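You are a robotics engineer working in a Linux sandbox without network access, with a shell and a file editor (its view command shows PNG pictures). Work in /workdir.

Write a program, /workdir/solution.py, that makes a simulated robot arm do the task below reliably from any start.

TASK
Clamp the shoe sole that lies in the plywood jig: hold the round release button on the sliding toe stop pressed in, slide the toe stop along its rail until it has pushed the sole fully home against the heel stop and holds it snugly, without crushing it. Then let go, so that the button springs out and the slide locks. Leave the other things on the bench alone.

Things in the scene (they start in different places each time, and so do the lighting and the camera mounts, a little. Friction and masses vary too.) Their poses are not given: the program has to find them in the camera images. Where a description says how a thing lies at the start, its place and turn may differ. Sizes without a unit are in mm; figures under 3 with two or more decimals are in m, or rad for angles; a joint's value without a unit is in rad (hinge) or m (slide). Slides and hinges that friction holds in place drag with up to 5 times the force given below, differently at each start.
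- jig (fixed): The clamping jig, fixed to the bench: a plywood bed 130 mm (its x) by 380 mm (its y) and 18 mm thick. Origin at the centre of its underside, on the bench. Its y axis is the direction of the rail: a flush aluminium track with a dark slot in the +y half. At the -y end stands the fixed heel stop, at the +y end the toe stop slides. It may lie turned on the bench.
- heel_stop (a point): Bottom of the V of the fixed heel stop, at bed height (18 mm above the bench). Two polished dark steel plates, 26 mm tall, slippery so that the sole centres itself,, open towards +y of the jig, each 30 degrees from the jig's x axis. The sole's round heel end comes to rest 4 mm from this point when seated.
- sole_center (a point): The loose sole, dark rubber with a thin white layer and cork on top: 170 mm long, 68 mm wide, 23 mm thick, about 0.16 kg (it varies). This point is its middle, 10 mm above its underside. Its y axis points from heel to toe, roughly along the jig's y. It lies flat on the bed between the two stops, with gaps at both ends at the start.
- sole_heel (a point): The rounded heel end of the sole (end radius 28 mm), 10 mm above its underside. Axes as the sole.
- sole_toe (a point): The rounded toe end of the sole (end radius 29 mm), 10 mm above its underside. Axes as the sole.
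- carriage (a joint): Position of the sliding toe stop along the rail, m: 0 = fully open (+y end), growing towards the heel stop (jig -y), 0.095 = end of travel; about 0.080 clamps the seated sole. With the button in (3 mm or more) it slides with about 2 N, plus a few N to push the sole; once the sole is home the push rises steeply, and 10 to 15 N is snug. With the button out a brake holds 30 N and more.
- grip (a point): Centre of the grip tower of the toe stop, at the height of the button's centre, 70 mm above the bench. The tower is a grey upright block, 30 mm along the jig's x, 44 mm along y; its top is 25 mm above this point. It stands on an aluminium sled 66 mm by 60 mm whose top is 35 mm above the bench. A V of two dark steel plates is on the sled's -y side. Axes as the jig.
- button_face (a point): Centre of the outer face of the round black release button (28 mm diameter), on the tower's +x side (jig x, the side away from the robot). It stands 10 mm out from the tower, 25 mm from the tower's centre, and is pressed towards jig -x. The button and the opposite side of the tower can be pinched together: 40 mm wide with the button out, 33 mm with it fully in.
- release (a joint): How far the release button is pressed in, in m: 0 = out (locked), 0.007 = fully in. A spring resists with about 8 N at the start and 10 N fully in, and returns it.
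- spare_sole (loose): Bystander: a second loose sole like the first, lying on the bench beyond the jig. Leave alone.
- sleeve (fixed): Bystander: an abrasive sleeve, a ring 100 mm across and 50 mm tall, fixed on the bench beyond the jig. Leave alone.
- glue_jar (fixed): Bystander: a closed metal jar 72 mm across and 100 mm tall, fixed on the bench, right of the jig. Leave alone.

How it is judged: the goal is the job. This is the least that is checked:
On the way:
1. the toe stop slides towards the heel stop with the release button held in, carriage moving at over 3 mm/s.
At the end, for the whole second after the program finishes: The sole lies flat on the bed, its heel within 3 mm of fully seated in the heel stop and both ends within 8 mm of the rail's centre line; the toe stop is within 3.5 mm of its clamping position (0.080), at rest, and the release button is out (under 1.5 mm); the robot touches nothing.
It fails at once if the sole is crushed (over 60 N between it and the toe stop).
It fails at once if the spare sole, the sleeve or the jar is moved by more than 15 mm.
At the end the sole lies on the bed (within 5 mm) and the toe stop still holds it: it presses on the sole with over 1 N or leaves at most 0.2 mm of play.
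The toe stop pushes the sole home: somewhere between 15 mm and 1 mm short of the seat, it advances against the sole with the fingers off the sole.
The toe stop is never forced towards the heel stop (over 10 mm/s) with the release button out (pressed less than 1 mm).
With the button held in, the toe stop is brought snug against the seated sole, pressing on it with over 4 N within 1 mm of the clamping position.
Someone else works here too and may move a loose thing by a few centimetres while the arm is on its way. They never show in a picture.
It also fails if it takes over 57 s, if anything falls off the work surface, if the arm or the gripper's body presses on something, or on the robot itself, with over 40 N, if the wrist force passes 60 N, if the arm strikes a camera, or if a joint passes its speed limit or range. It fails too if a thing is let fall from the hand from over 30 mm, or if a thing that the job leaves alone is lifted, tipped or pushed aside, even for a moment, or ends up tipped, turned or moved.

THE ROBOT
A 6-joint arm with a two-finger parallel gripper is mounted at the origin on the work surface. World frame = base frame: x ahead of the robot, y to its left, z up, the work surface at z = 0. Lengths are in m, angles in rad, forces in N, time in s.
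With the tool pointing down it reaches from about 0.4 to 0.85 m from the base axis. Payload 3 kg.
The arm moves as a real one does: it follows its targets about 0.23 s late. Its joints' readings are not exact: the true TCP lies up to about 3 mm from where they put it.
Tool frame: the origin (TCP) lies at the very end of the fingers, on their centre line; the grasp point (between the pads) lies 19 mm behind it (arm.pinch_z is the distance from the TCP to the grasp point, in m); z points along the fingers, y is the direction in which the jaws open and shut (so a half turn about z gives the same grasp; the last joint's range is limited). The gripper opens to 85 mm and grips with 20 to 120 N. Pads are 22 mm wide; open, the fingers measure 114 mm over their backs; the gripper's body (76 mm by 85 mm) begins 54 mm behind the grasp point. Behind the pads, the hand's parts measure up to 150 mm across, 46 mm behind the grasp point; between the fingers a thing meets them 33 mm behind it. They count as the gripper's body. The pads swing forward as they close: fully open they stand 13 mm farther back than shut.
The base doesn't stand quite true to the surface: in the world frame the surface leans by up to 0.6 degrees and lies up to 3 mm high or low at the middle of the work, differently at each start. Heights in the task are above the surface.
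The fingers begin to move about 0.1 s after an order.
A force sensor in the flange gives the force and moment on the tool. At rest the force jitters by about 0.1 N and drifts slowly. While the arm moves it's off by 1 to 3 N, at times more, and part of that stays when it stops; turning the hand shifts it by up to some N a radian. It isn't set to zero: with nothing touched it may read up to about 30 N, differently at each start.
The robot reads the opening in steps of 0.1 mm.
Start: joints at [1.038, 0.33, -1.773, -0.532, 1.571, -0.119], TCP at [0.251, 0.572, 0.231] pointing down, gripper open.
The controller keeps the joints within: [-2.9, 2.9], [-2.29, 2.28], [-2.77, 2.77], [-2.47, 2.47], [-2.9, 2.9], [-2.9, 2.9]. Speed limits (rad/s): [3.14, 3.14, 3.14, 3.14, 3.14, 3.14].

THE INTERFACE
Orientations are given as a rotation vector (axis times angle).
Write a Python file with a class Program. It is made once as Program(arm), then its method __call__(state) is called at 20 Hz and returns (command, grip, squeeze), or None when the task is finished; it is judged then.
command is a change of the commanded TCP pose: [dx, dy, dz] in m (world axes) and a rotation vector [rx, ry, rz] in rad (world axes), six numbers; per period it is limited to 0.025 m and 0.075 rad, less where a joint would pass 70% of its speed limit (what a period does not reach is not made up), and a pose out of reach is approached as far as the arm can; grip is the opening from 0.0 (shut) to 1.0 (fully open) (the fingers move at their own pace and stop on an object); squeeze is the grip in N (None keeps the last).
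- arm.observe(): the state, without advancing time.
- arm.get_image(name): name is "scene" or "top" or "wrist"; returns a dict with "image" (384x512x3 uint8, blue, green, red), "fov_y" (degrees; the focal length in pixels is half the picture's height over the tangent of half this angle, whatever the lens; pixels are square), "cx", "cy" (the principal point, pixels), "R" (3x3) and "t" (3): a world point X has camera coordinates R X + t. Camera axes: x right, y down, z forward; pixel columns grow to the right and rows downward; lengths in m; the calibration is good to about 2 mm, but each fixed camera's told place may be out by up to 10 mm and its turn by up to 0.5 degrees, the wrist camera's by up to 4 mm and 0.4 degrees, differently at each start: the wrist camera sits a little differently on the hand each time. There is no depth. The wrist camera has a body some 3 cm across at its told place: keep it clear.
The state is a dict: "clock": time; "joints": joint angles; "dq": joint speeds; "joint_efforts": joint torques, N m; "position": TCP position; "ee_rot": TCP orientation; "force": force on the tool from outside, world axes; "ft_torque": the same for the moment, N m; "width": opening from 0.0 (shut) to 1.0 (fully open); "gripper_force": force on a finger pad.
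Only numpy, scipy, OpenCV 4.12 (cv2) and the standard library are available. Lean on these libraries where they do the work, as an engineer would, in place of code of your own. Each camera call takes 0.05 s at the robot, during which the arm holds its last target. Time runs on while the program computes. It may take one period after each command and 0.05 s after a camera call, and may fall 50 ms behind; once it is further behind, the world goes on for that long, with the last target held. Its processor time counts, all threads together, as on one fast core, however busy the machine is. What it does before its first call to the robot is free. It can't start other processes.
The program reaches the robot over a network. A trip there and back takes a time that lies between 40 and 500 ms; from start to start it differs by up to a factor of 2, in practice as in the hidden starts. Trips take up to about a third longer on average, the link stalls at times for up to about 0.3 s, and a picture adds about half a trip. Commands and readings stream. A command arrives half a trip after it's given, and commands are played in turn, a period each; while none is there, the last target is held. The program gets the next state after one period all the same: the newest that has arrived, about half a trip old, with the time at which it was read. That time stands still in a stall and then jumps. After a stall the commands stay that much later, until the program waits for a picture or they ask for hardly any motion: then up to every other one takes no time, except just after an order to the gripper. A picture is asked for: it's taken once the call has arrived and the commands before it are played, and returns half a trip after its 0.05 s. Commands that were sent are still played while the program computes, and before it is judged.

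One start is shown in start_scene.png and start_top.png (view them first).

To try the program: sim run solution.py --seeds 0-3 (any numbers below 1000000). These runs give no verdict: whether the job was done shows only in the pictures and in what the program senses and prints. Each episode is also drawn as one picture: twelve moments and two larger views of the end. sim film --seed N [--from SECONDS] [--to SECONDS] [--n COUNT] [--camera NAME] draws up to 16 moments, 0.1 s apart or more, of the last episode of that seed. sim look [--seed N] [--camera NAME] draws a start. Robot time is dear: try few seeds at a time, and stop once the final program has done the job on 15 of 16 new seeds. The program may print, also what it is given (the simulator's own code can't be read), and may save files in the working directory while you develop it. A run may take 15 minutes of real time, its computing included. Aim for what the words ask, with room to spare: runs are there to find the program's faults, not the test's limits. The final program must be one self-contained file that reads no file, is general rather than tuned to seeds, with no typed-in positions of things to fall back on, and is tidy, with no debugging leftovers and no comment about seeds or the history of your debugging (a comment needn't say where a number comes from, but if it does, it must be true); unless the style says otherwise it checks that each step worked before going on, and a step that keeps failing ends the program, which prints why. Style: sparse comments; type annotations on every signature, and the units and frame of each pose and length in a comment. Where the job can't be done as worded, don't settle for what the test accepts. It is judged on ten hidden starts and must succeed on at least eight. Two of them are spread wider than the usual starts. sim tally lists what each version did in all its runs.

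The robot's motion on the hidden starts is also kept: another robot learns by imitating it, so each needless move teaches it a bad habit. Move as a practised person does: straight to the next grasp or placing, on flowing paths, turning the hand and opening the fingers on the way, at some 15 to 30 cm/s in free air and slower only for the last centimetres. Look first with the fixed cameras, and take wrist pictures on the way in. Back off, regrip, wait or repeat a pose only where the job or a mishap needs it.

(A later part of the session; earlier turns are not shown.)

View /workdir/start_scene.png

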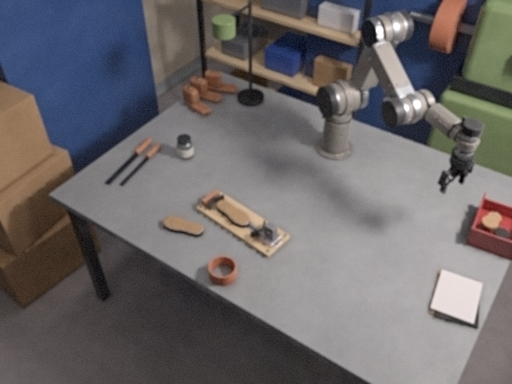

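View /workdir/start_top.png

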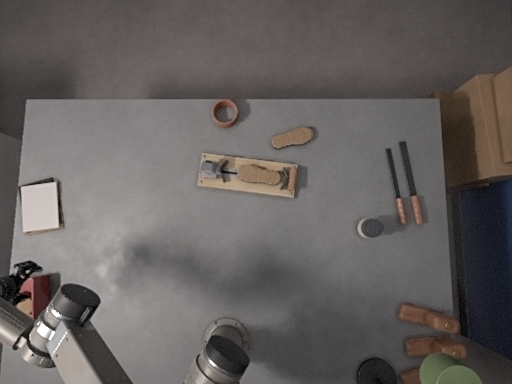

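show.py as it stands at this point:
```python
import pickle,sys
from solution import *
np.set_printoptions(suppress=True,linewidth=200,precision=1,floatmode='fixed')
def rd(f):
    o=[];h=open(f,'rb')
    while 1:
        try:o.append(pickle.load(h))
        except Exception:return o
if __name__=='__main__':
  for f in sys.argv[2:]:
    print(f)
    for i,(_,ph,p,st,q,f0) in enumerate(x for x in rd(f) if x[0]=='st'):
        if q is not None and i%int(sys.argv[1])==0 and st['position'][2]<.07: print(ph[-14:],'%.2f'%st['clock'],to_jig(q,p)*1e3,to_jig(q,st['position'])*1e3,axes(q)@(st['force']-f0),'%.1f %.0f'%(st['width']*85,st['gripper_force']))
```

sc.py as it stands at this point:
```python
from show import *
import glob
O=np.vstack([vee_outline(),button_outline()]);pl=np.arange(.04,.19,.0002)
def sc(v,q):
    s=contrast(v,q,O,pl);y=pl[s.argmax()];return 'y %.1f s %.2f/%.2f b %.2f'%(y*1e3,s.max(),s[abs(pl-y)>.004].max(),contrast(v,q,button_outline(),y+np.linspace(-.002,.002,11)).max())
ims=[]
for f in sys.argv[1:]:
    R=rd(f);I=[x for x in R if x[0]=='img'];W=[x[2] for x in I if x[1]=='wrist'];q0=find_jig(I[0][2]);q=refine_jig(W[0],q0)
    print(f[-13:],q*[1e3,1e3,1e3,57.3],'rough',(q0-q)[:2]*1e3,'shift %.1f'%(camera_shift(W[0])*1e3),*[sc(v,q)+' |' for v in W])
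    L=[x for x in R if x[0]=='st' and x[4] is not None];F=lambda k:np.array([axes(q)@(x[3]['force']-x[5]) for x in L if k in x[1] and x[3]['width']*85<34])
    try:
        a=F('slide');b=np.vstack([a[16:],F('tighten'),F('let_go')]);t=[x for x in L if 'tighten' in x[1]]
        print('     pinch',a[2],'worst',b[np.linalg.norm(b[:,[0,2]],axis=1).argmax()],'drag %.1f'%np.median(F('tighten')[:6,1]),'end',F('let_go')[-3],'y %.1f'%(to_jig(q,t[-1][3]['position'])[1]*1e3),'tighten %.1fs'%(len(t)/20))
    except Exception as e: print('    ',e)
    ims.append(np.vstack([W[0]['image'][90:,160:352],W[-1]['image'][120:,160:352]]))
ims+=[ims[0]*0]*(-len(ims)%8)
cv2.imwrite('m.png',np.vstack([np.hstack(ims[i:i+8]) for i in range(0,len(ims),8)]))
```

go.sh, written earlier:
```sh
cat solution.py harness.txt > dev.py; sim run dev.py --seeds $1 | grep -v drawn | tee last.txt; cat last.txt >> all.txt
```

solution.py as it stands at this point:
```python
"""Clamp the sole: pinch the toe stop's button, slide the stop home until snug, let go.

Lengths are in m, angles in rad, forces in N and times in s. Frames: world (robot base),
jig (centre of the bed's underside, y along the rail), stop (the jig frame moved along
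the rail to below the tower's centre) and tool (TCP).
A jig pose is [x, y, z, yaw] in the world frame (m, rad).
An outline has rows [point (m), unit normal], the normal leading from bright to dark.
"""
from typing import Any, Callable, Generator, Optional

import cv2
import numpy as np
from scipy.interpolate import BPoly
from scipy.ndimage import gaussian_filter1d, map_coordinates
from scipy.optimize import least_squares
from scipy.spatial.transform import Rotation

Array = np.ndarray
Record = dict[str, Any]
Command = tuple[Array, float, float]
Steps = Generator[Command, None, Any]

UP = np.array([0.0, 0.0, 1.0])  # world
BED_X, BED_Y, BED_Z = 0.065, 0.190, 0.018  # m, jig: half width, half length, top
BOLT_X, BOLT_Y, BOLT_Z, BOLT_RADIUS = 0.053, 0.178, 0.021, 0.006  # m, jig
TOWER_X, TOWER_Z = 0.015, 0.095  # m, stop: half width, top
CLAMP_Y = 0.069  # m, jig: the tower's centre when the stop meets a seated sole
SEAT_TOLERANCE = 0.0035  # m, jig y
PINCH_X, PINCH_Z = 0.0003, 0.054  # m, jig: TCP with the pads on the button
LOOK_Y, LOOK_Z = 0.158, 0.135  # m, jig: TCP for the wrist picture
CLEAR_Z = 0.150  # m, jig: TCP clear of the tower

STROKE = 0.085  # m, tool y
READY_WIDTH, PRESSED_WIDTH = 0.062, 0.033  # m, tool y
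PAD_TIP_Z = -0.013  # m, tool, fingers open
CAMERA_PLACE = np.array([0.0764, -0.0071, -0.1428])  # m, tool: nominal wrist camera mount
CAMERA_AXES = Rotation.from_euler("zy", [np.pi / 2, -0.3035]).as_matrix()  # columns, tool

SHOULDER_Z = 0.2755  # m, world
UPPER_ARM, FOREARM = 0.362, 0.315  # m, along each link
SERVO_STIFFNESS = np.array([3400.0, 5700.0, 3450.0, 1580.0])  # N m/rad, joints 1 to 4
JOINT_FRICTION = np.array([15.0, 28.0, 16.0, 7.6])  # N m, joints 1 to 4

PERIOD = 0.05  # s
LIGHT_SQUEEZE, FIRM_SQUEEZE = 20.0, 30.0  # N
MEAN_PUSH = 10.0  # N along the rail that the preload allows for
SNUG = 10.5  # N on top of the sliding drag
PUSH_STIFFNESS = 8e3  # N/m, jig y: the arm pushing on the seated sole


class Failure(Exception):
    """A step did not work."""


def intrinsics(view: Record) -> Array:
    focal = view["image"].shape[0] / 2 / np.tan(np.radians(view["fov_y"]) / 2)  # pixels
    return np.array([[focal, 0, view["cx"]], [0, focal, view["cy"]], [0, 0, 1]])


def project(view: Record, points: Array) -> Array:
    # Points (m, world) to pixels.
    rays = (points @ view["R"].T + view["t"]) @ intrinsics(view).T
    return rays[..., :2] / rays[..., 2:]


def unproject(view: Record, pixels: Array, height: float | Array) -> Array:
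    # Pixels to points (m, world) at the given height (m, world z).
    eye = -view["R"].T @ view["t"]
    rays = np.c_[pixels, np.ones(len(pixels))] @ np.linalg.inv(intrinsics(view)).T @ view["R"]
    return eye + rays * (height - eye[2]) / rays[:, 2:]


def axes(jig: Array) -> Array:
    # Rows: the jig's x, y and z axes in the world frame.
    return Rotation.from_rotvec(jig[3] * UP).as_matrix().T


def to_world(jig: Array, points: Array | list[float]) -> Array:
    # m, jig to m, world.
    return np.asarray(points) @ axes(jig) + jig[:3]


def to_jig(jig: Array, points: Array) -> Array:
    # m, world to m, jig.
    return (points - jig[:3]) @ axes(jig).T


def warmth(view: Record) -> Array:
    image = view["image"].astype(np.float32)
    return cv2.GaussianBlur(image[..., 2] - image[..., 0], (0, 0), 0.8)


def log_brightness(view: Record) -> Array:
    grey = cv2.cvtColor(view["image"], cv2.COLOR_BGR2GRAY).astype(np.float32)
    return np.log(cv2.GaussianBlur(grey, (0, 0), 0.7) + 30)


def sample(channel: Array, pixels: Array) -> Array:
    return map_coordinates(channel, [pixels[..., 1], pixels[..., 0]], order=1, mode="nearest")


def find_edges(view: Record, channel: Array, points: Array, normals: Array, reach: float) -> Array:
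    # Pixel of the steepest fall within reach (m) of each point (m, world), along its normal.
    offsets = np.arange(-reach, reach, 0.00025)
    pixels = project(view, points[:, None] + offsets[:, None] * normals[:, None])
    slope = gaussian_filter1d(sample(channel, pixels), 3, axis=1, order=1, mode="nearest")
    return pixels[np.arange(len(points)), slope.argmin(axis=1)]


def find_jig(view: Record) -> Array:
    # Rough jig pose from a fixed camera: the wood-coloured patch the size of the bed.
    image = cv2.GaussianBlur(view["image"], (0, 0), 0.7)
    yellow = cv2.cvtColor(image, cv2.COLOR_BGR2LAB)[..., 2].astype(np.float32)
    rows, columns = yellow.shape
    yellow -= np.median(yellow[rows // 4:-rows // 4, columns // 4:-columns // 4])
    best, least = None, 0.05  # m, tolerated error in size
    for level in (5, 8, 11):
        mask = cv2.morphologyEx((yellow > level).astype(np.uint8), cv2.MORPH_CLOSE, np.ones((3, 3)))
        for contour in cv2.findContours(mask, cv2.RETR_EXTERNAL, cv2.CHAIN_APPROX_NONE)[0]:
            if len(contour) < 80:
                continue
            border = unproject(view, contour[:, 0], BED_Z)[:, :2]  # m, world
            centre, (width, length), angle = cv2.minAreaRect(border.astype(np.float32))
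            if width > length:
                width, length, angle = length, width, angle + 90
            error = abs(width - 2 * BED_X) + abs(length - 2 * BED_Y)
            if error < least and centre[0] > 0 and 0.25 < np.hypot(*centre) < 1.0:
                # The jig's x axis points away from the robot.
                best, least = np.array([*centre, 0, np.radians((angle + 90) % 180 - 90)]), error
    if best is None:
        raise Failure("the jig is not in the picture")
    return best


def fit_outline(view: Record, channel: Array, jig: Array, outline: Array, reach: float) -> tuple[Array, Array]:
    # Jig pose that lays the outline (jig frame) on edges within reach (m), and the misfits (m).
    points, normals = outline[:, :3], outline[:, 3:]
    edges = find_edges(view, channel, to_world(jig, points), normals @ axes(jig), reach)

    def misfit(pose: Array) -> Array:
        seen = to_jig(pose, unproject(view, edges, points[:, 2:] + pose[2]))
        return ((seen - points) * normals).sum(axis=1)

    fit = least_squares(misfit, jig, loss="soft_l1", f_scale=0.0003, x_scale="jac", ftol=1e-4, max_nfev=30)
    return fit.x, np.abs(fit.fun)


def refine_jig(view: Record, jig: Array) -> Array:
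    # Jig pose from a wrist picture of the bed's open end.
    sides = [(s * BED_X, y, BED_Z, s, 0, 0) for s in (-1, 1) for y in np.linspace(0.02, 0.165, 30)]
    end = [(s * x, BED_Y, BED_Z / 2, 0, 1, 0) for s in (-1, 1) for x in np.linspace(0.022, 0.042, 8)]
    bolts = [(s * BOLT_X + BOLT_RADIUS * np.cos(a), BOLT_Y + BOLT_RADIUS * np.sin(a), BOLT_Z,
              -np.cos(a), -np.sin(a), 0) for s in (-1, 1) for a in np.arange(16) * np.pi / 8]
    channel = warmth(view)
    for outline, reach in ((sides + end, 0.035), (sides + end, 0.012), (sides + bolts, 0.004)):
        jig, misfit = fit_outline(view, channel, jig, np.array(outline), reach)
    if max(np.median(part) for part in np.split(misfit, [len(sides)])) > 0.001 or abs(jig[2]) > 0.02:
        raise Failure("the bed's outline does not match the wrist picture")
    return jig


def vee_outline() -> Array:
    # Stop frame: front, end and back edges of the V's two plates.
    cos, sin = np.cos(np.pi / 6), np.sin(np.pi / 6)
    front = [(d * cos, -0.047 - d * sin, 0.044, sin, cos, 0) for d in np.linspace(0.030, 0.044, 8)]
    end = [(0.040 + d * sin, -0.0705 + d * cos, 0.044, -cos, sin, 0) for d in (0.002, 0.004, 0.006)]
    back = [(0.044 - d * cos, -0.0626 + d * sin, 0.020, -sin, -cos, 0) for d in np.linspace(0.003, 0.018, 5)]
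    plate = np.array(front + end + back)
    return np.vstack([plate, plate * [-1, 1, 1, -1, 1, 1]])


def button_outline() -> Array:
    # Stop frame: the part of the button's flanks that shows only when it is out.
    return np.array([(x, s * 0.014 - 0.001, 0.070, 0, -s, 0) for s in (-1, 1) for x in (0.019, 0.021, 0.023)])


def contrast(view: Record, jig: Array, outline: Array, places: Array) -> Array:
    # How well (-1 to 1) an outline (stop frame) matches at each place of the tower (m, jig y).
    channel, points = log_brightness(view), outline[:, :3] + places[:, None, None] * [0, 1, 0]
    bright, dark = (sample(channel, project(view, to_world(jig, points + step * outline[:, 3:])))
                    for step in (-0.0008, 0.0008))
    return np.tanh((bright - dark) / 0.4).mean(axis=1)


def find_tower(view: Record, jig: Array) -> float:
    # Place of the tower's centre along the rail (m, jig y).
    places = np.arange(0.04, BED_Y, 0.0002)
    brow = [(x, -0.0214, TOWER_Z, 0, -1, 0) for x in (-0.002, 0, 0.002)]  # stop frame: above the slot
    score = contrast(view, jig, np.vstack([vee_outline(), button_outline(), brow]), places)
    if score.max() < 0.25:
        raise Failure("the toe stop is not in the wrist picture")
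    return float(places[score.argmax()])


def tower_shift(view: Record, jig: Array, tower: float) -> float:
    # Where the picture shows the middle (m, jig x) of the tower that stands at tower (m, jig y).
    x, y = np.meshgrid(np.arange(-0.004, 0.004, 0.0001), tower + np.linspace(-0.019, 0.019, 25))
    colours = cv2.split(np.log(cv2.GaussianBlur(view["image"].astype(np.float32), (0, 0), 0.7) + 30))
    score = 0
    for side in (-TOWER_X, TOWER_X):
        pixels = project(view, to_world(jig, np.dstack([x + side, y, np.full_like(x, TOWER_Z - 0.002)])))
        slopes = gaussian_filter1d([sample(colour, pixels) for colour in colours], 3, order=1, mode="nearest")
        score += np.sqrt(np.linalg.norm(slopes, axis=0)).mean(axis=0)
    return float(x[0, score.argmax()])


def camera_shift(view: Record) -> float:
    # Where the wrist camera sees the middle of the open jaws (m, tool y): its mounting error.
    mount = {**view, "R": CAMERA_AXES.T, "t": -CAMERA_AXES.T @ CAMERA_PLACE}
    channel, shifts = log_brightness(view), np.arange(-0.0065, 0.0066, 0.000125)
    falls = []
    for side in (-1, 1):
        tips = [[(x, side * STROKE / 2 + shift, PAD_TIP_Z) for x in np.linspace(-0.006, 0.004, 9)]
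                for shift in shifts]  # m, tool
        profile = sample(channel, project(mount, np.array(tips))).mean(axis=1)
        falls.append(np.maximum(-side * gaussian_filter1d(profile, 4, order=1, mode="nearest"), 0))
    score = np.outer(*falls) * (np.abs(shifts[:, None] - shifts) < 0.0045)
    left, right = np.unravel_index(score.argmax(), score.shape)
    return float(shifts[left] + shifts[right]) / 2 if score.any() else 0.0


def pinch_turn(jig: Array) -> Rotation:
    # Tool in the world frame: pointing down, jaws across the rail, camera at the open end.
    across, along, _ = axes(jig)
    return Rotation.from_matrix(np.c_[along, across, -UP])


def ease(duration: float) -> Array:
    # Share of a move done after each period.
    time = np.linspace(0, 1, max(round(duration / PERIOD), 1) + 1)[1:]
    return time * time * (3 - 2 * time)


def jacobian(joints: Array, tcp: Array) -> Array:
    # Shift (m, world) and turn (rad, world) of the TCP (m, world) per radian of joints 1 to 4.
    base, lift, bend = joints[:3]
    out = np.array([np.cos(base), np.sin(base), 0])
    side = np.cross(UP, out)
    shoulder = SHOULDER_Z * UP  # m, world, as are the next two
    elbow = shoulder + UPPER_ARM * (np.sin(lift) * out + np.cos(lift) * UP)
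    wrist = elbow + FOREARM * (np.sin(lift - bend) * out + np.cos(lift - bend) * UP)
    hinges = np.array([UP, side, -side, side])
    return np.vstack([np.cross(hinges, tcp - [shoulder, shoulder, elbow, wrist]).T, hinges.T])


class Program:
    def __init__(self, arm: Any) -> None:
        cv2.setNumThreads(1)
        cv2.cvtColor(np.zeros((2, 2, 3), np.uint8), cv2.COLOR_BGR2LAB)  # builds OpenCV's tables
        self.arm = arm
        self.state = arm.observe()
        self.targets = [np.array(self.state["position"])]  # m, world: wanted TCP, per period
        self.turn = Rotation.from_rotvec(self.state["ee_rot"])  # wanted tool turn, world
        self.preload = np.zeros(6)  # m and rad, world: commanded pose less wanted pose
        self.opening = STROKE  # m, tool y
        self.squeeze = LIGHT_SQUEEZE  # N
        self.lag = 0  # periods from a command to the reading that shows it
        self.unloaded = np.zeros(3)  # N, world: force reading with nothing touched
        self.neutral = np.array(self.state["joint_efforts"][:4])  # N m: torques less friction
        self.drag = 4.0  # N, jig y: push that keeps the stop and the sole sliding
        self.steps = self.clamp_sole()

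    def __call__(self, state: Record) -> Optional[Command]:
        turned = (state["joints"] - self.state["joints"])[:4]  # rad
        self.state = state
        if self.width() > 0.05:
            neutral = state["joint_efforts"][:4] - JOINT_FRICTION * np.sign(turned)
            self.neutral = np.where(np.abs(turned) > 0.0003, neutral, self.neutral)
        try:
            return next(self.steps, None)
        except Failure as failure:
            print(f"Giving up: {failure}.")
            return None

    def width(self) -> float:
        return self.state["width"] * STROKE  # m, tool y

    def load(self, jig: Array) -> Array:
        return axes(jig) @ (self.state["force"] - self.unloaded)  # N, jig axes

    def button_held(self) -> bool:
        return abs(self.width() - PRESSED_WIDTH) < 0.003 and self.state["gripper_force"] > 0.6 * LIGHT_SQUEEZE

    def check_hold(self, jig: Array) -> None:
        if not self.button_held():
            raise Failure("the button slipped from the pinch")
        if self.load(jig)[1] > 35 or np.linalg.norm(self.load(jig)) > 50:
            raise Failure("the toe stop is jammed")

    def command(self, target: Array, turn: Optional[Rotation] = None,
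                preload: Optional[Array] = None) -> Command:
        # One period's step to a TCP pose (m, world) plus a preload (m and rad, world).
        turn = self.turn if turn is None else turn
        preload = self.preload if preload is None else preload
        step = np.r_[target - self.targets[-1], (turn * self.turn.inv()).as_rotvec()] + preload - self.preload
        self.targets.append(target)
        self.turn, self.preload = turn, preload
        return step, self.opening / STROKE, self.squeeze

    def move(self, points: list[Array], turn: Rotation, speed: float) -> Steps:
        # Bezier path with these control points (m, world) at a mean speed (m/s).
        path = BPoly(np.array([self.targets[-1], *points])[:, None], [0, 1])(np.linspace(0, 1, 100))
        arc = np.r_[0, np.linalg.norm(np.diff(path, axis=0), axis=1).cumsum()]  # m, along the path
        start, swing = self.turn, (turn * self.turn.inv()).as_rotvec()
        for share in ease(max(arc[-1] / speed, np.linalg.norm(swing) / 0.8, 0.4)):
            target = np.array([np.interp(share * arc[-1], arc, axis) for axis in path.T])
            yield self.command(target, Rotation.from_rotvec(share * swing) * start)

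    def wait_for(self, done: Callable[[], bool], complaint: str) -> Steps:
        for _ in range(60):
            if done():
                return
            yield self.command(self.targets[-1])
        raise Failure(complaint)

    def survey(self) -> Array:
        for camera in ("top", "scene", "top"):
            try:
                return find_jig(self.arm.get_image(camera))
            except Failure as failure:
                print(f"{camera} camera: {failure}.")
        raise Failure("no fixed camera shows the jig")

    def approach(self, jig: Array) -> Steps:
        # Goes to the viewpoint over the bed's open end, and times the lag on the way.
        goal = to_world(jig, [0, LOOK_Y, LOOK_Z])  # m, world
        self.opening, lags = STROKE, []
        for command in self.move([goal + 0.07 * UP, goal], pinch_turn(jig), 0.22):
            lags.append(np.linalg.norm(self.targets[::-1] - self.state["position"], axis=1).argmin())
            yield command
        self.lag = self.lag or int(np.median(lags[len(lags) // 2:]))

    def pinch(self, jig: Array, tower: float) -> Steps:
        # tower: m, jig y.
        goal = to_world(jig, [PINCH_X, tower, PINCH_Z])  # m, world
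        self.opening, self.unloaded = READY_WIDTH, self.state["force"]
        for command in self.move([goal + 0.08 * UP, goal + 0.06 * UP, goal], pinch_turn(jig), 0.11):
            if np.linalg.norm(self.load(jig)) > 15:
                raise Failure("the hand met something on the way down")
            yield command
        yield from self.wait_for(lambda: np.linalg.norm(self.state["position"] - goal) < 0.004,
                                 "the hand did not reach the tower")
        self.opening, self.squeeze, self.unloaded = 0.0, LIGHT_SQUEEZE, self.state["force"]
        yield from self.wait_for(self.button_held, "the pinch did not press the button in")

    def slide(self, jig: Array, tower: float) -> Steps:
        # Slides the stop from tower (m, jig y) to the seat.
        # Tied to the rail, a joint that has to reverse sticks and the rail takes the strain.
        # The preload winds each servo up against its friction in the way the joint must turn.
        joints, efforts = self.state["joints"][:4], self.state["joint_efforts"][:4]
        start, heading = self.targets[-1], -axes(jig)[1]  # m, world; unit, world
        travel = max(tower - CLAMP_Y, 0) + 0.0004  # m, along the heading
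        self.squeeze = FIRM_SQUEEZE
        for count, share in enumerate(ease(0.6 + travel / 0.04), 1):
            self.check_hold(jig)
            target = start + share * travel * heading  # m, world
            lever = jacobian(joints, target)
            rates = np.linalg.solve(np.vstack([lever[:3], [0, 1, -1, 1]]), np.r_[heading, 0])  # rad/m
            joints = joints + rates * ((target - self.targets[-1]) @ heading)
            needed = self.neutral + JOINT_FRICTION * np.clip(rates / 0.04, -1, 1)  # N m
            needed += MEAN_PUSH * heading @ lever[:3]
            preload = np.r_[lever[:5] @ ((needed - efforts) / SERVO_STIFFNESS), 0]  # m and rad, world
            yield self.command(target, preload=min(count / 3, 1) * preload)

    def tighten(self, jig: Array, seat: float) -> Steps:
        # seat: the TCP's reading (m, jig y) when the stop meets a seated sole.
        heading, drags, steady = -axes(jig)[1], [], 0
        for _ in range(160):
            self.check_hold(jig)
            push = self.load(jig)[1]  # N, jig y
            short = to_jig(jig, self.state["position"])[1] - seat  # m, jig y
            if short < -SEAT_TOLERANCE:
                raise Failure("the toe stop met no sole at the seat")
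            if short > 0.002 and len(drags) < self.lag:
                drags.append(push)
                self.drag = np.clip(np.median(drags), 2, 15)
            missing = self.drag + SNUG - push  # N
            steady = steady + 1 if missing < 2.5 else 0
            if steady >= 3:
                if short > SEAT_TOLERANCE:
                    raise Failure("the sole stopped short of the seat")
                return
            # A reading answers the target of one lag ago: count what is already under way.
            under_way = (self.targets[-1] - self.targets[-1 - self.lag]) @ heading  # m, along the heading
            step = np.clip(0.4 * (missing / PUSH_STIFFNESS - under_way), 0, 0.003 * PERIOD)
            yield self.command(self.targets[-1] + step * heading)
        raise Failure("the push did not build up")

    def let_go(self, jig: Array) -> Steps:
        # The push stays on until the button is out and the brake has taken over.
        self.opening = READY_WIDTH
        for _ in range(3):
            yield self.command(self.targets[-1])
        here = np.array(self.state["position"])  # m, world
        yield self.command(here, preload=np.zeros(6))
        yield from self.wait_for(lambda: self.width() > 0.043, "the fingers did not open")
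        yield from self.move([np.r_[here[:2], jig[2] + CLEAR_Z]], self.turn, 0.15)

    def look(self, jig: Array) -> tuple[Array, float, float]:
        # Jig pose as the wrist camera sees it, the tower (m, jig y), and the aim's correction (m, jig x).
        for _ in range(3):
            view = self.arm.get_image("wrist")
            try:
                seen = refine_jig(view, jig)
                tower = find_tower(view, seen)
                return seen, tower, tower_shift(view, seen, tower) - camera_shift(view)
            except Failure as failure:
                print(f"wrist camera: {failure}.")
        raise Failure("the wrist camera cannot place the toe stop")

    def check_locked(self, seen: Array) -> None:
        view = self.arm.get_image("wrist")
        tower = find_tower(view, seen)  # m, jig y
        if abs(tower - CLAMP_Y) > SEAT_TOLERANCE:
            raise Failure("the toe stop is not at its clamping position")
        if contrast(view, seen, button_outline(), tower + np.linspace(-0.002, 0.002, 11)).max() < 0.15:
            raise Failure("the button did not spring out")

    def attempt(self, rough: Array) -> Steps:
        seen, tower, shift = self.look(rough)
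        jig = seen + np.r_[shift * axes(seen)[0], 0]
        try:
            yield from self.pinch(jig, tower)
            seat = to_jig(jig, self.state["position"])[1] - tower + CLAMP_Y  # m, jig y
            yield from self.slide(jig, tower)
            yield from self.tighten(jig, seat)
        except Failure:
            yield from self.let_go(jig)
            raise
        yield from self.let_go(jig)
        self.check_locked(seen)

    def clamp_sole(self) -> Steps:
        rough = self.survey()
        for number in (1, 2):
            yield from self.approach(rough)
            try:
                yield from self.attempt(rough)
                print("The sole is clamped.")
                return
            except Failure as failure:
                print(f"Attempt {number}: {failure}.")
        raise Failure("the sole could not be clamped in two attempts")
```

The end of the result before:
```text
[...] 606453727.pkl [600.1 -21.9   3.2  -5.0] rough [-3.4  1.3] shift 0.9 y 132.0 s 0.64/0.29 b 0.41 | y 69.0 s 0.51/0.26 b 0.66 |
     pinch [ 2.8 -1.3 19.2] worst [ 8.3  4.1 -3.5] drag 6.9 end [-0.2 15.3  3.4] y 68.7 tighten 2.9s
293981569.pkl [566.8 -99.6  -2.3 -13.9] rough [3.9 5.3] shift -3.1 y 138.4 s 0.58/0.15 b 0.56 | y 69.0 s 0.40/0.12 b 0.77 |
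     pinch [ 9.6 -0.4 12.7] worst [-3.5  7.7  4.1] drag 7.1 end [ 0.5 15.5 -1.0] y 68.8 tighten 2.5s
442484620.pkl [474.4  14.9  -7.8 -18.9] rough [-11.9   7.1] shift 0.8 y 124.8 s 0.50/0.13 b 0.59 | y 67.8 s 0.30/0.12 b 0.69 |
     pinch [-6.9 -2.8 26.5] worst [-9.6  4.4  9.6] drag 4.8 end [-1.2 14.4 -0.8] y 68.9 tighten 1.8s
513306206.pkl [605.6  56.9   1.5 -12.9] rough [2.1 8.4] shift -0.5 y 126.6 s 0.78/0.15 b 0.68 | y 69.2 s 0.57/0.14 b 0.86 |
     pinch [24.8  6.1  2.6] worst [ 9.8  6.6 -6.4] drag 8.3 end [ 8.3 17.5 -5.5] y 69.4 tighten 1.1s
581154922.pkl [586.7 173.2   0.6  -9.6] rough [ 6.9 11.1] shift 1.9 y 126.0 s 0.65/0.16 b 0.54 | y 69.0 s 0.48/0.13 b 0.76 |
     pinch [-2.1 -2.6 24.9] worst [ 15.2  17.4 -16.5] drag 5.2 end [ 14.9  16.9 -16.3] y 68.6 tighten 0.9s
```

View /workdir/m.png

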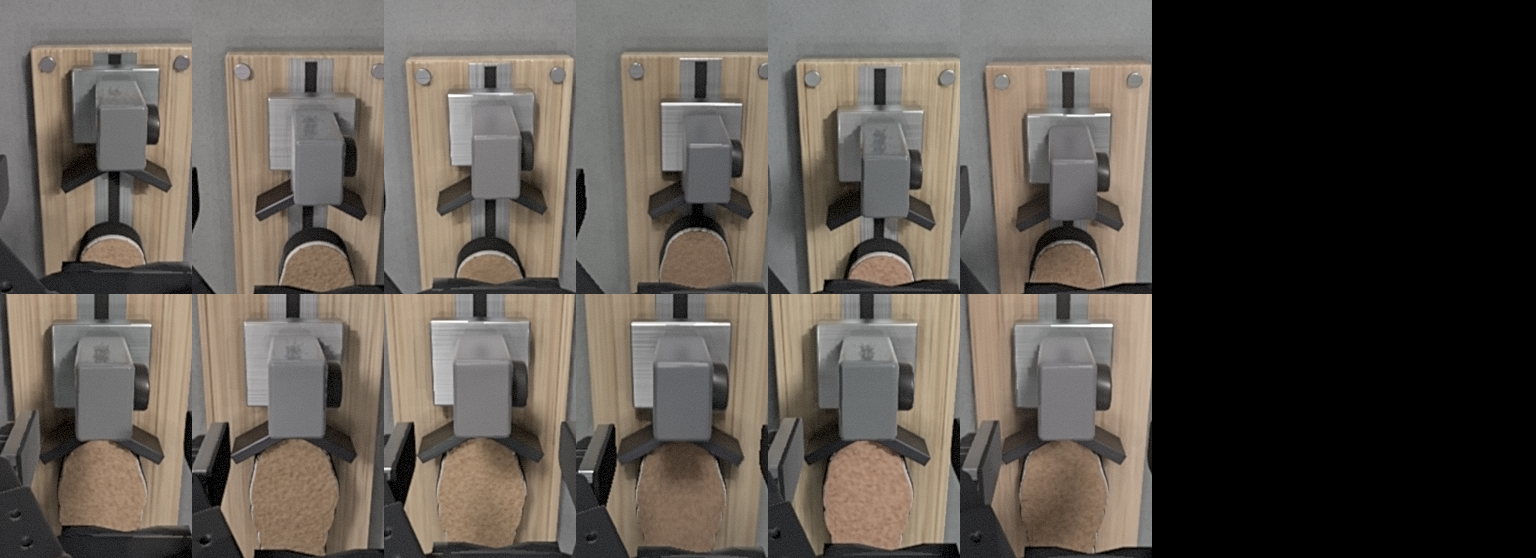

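```bash
cd /workdir; python3 show.py 4 data/*606453727.pkl | tail -22; python3 - <<'E'
s=open('solution.py').read()
def cut(a,b,new):
    global s
    i=s.index(a);j=s.index(b,i);s=s[:i]+new+s[j:]
def rep(a,b):
    global s
    assert a in s,a;s=s.replace(a,b)
rep("PINCH_X, PINCH_Z = 0.0003, 0.054","PINCH_Z = 0.054");rep("[PINCH_X, tower","[0, tower")
rep("= 8e3","= 6e3")
cut("        self.drag = 4.0","        self.steps","        self.seat = CLAMP_Y  # m, jig y: TCP reading when the stop meets a seated sole\n        self.drags = [6.0]  # N, jig y: pushes that kept the stop and the sole sliding\n")
cut("    def check_hold","    def command",'''    def feel(self, jig: Array) -> tuple[float, float]:
        # Watches the slide; returns the push (N, jig y) and the way left to the seat (m, jig y).
        load, short = self.load(jig), to_jig(jig, self.state["position"])[1] - self.seat
        if not self.button_held():
            raise Failure("the button slipped from the pinch")
        if load[1] > 35 or np.linalg.norm(load) > 50:
            raise Failure("the toe stop is jammed")
        if short < -SEAT_TOLERANCE:
            raise Failure("the toe stop met no sole at the seat")
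        if 0.002 < short < 0.015:
            self.drags.append(load[1])
        return load[1], short

''')
cut("    def tighten","            steady = steady",'''    def tighten(self, jig: Array) -> Steps:
        heading, steady = -axes(jig)[1], 0
        for _ in range(160):
            push, short = self.feel(jig)
            missing = np.clip(np.median(self.drags), 2, 15) + SNUG - push  # N
''')
rep("self.check_hold(jig)","self.feel(jig)")
rep('''            seat = to_jig(jig, self.state["position"])[1] - tower + CLAMP_Y  # m, jig y\n''','')
rep("self.tighten(jig, seat)","self.tighten(jig)")
rep("        self.squeeze = FIRM_SQUEEZE\n",'''        self.seat = to_jig(jig, self.state["position"])[1] - tower + CLAMP_Y\n        self.squeeze = FIRM_SQUEEZE\n''')
rep("+ 0.0004 ","+ 0.0006 ")
open('solution.py','w').write(s)
E
for s in $(seq 100 139); do sim look --seed $s --camera top; done | sed 's/picture: //' > looks.txt
cat > st.py <<'E'
from show import *
import glob
fs=sorted(glob.glob('data/r_*'))[-6:]
top=[x for x in rd(fs[0]) if x[0]=='img'][0][2];ims=[];Q=[]
for p in open('looks.txt').read().split():
    v={**top,'image':cv2.imread(p)};q=find_jig(v);Q.append(q*[1e3,1e3,1e3,57.3])
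    im=v['image'].copy();cv2.polylines(im,[project(v,to_world(q,[[-.065,-.19,.018],[.065,-.19,.018],[.065,.19,.018],[-.065,.19,.018]])).round().astype(np.int32)],1,(0,255,0));ims.append(im[115:265,140:332])
print(np.min(Q,0),np.max(Q,0));cv2.imwrite('m.png',np.vstack([np.hstack(ims[i:i+8]) for i in range(0,40,8)]))
rng=np.random.default_rng(0)
for f in fs:
    I=[x[2] for x in rd(f) if x[0]=='img'];q=refine_jig(I[1],find_jig(I[0]));E=[];bad=0
    for k in range(30):
        g=q+rng.uniform(-1,1,4)*[.027,.027,0,.03];g[2]=0
        try:E.append(abs(refine_jig(I[1],g)-q)*[1e3,1e3,1e3,57.3])
        except Failure:bad+=1
    sides=np.array([(s*BED_X,y,BED_Z,s,0,0) for s in(-1,1) for y in np.linspace(.02,.165,30)])
    print(bad,np.max(E,0),''.join(str(min(9,int(m/.0003))) for m in fit_outline(I[1],warmth(I[1]),q,sides,.004)[1]))
E
python3 st.py
```

View /workdir/m.png

```text
attempt/slide 6.90 [ 0.3 74.1 54.0] [ 1.6 91.0 55.9] [-3.3  6.2  5.1] 32.4 30
attempt/slide 7.10 [ 0.3 70.1 54.0] [ 1.5 83.4 55.9] [-4.5  7.0  5.8] 32.4 30
attempt/slide 7.30 [ 0.3 68.6 54.0] [ 1.5 77.0 55.9] [-4.8  7.6  6.7] 32.4 30
ttempt/tighten 7.51 [ 0.3 68.6 54.0] [ 1.5 72.3 55.9] [-5.2  6.7  6.1] 32.4 30
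ttempt/tighten 7.70 [ 0.3 68.6 54.0] [ 1.5 70.2 55.8] [-4.8  7.9  6.8] 32.4 30
ttempt/tighten 7.90 [ 0.3 68.3 54.0] [ 1.5 69.7 55.8] [-4.8  7.6  6.3] 32.4 30
ttempt/tighten 8.10 [ 0.3 67.7 54.0] [ 1.5 69.6 55.8] [-5.0  7.7  6.4] 32.4 30
ttempt/tighten 8.30 [ 0.3 67.4 54.0] [ 1.5 69.4 55.8] [-5.0  7.8  5.9] 32.4 30
ttempt/tighten 8.50 [ 0.3 67.4 54.0] [ 1.5 68.9 55.9] [-5.1  8.9  5.9] 32.4 30
ttempt/tighten 8.70 [ 0.3 67.3 54.0] [ 1.5 68.8 55.8] [-3.8 10.9  5.5] 32.4 30
ttempt/tighten 8.89 [ 0.3 66.8 54.0] [ 1.5 68.8 55.9] [-4.3 10.0  5.6] 32.4 30
ttempt/tighten 9.10 [ 0.3 66.6 54.0] [ 1.5 68.8 55.9] [-3.4 10.7  5.3] 32.4 30
ttempt/tighten 9.30 [ 0.3 66.6 54.0] [ 1.5 68.8 55.9] [-2.7 11.8  4.5] 32.4 30
ttempt/tighten 9.50 [ 0.3 66.6 54.0] [ 1.5 68.8 55.9] [-1.4 12.2  4.1] 32.4 30
ttempt/tighten 9.70 [ 0.3 66.2 54.0] [ 1.5 68.8 55.9] [-1.1 12.7  3.9] 32.4 30
ttempt/tighten 9.91 [ 0.3 66.1 54.0] [ 1.4 68.8 55.9] [-1.3 13.1  3.8] 32.4 30
ttempt/tighten 10.10 [ 0.3 66.1 54.0] [ 1.4 68.7 55.9] [-0.6 14.8  3.6] 32.4 30
attempt/let_go 10.30 [ 0.3 66.1 54.0] [ 1.4 68.7 55.9] [-0.1 15.1  3.5] 32.4 30
et_go/wait_for 10.50 [ 1.4 68.7 55.9] [ 1.4 68.7 55.9] [-0.0 15.3  3.5] 32.4 30
pt/let_go/move 10.70 [ 1.4 68.7 61.9] [ 1.6 67.3 55.8] [-0.7  0.9  0.6] 55.4 0
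pt/let_go/move 10.89 [ 1.4 68.7 97.5] [ 1.3 66.4 55.5] [-0.3  0.2 -0.3] 62.0 0
pt/let_go/move 11.10 [  1.4  68.7 137.3] [-0.2 66.0 60.2] [-0.4 -0.0 -1.5] 62.0 0
[ 429.7 -226.3    0.0  -19.4] [675.4 151.3   0.0  21.3]
0 [0.0 0.0 0.1 0.0] 000000000000000000000000000000000000000000000000000000000000
0 [0.1 0.0 0.0 0.0] 000000000000000000000000000000001000000000000000000000000000
0 [0.1 0.1 0.1 0.0] 000000000000000000000000000000000000000000000000000000000000
0 [0.0 0.0 0.0 0.0] 000000000000000000000000000000000000000000000000000000000000
0 [0.1 0.1 0.1 0.1] 000000000000000000000000000000010000000000000000000000000000
0 [0.1 0.0 0.1 0.0] 000000000000000000000000000000000000000000000000000000000000
```

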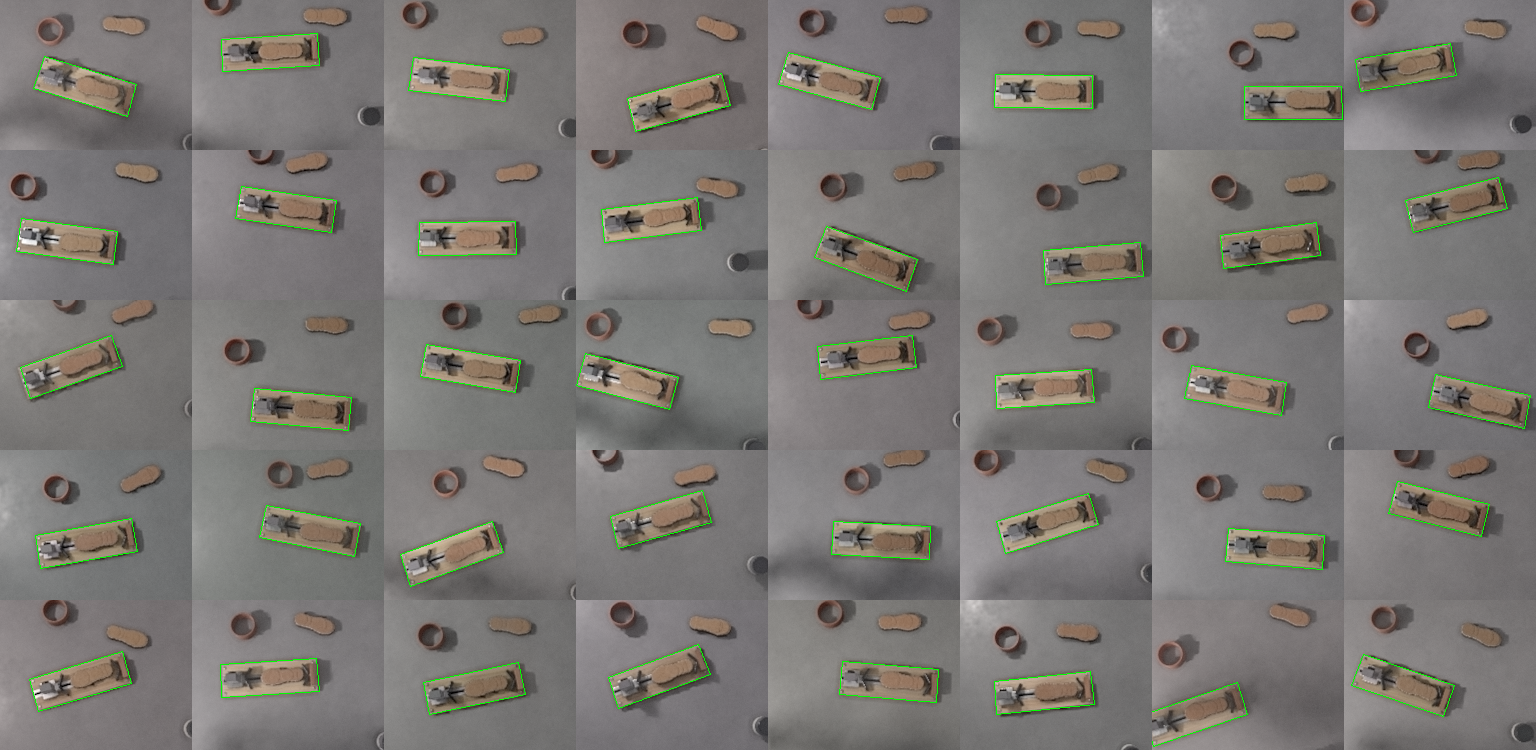

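```bash
cd /workdir; python3 - <<'E'
s=open('solution.py').read()
i=s.index("def find_jig");j=s.index("def fit_outline")
s=s[:i]+'''def wood_patches(view: Record, neck: int) -> list[Array]:
    # Borders (pixels) of wood-coloured patches, less any parts narrower than neck (pixels).
    image = cv2.GaussianBlur(view["image"], (0, 0), 0.7)
    yellow = cv2.cvtColor(image, cv2.COLOR_BGR2LAB)[..., 2].astype(np.float32)
    rows, columns = yellow.shape
    yellow -= np.median(yellow[rows // 4:-rows // 4, columns // 4:-columns // 4])
    patches = []
    for level in (5, 8, 11):
        mask = cv2.morphologyEx((yellow > level).astype(np.uint8), cv2.MORPH_CLOSE, np.ones((3, 3)))
        cv2.fillPoly(mask, cv2.findContours(mask, cv2.RETR_EXTERNAL, cv2.CHAIN_APPROX_SIMPLE)[0], 1)
        mask = cv2.morphologyEx(mask, cv2.MORPH_OPEN, cv2.getStructuringElement(cv2.MORPH_ELLIPSE, (neck, neck)))
        patches += cv2.findContours(mask, cv2.RETR_EXTERNAL, cv2.CHAIN_APPROX_NONE)[0]
    return [patch[:, 0] for patch in patches if len(patch) > 80]


def find_jig(view: Record) -> Array:
    # Rough jig pose from a fixed camera: the patch within reach that has the size of the bed.
    best, least = None, 0.03  # m, jig x plus y: tolerated error in size
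    for neck in (1, 23):
        for patch in wood_patches(view, neck):
            border = unproject(view, patch, BED_Z)[:, :2]  # m, world
            centre, (width, length), angle = cv2.minAreaRect(border.astype(np.float32))
            if width > length:
                width, length, angle = length, width, angle + 90
            error = abs(width - 2 * BED_X) + abs(length - 2 * BED_Y)
            if error < least and centre[0] > 0 and 0.25 < np.hypot(*centre) < 1.0:
                # The jig's x axis points away from the robot.
                best, least = np.array([*centre, 0, np.radians((angle + 90) % 180 - 90)]), error
        if best is not None:
            return best
    raise Failure("the jig is not in the picture")


'''.replace("None, 0.03","None, 0.045")+s[j:]
s=s.replace("SNUG = 10.5","SNUG = 11.0")
open('solution.py','w').write(s)
E
python3 st.py | head -1; python3 - <<'E'
from show import *
import glob
v=[x for x in rd(glob.glob('data/*606453727.pkl')[0]) if x[0]=='img'][0][2];q=find_jig(v);print(q*1e3)
c=project(v,to_world(q,[.095,-.05,.02]));cv2.ellipse(v['image'],(tuple(c),(45,18),5),(90,125,160),-1);print(find_jig(v)*1e3)
try: find_jig({**v,'image':v['image']*0})
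except Failure as e: print(e)
E
: > l1; for s in 138 106 115; do sh go.sh $s; cat last.txt >> l1; done
cat solution.py harness.txt > shove.py; cat >> shove.py <<'E'
_Q=Program
class Program(_Q):
    def clamp_sole(s):
        q=s.survey();p0,t0=s.targets[-1],s.turn;s.opening=0
        for p,v in (([-.062,-.04,.15],.25),([-.062,-.04,.031],.1),([-.008,-.04,.031],.04),([-.008,-.04,.031],.04),([-.012,-.04,.2],.15)): yield from s.move([to_world(q,p)],pinch_turn(q),v)
        s.opening=STROKE
        yield from s.move([p0],t0,.25)
        yield from s.move([p0],t0,.25)
        s.targets=s.targets[-1:]
        yield from _P.clamp_sole(s)
E
sim run shove.py --seeds 6 | tee -a l1; python3 sc.py $(grep -o '/workdir/data/r_.*pkl' l1)
```

View /workdir/m.png

```text
[ 429.7 -226.3    0.0  -19.4] [675.4 151.3   0.0  21.3]
[596.7 -20.7   0.0 -77.0]
seed 138: ran (10.47 s)
  peaks (forces smoothed over 0.04 s; joint_speed as a share of its limit): {'wrist_N': 39.08, 'joint_speed': 0.4}
  printed:
    /workdir/data/r_1799217098008177613.pkl
    The sole is clamped.
1 run
seed 106: ran (11.92 s)
  peaks (forces smoothed over 0.04 s; joint_speed as a share of its limit): {'wrist_N': 43.03, 'joint_speed': 0.29}
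  printed:
    /workdir/data/r_1799217109611691331.pkl
    The sole is clamped.
1 run
seed 115: ran (12.57 s)
  peaks (forces smoothed over 0.04 s; joint_speed as a share of its limit): {'wrist_N': 28.6, 'joint_speed': 0.3}
  printed:
    /workdir/data/r_1799217121709162010.pkl
    The sole is clamped.
1 run
seed 6: ran (22.94 s)
  peaks (forces smoothed over 0.04 s; joint_speed as a share of its limit): {'wrist_N': 17.95, 'joint_speed': 0.31}
  printed:
    /workdir/data/r_1799217134278462931.pkl
    The sole is clamped.
seed 6 drawn, picture: /workdir/pics/film_28_6.png
1 run
008177613.pkl [421.1 154.4  -5.5  17.5] rough [ 6.6 -4.0] shift -5.2 y 147.0 s 0.61/0.13 b 0.67 | y 68.2 s 0.42/0.15 b 0.65 |
     pinch [39.1  7.0 -5.9] worst [13.3  8.0 -6.7] drag 8.1 end [11.3 17.8 -5.0] y 69.0 tighten 1.4s
611691331.pkl [ 466.7 -203.9   -1.7   -1.5] rough [-0.5 -4.3] shift 0.2 y 141.0 s 0.65/0.12 b 0.64 | y 69.2 s 0.53/0.12 b 0.67 |
     pinch [42.1 -5.8 -7.4] worst [11.4  7.9 -6.8] drag 8.3 end [ 1.9 17.2  6.7] y 68.9 tighten 1.4s
709162010.pkl [ 637.6 -100.6   -9.2   12.8] rough [-1.9  0.8] shift -0.7 y 143.4 s 0.60/0.17 b 0.59 | y 68.4 s 0.33/0.09 b 0.66 |
     pinch [27.0 -3.8  3.0] worst [-14.6  17.1  17.1] drag 5.4 end [-14.7  16.9  16.9] y 68.6 tighten 1.1s
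278462931.pkl [600.1 -21.8   3.2  -4.9] rough [-3.4  1.2] shift 0.9 y 131.8 s 0.64/0.29 b 0.39 | y 68.8 s 0.51/0.27 b 0.61 |
     pinch [13.1  0.3 10.4] worst [4.3 7.1 0.3] drag 7.6 end [ 3.4 17.4 -0.6] y 68.6 tighten 2.3s
Traceback (most recent call last):
  File "<stdin>", line 4, in <module>
  File "/workdir/solution.py", line 140, in find_jig
    raise Failure("the jig is not in the picture")
solution.Failure: the jig is not in the picture
```

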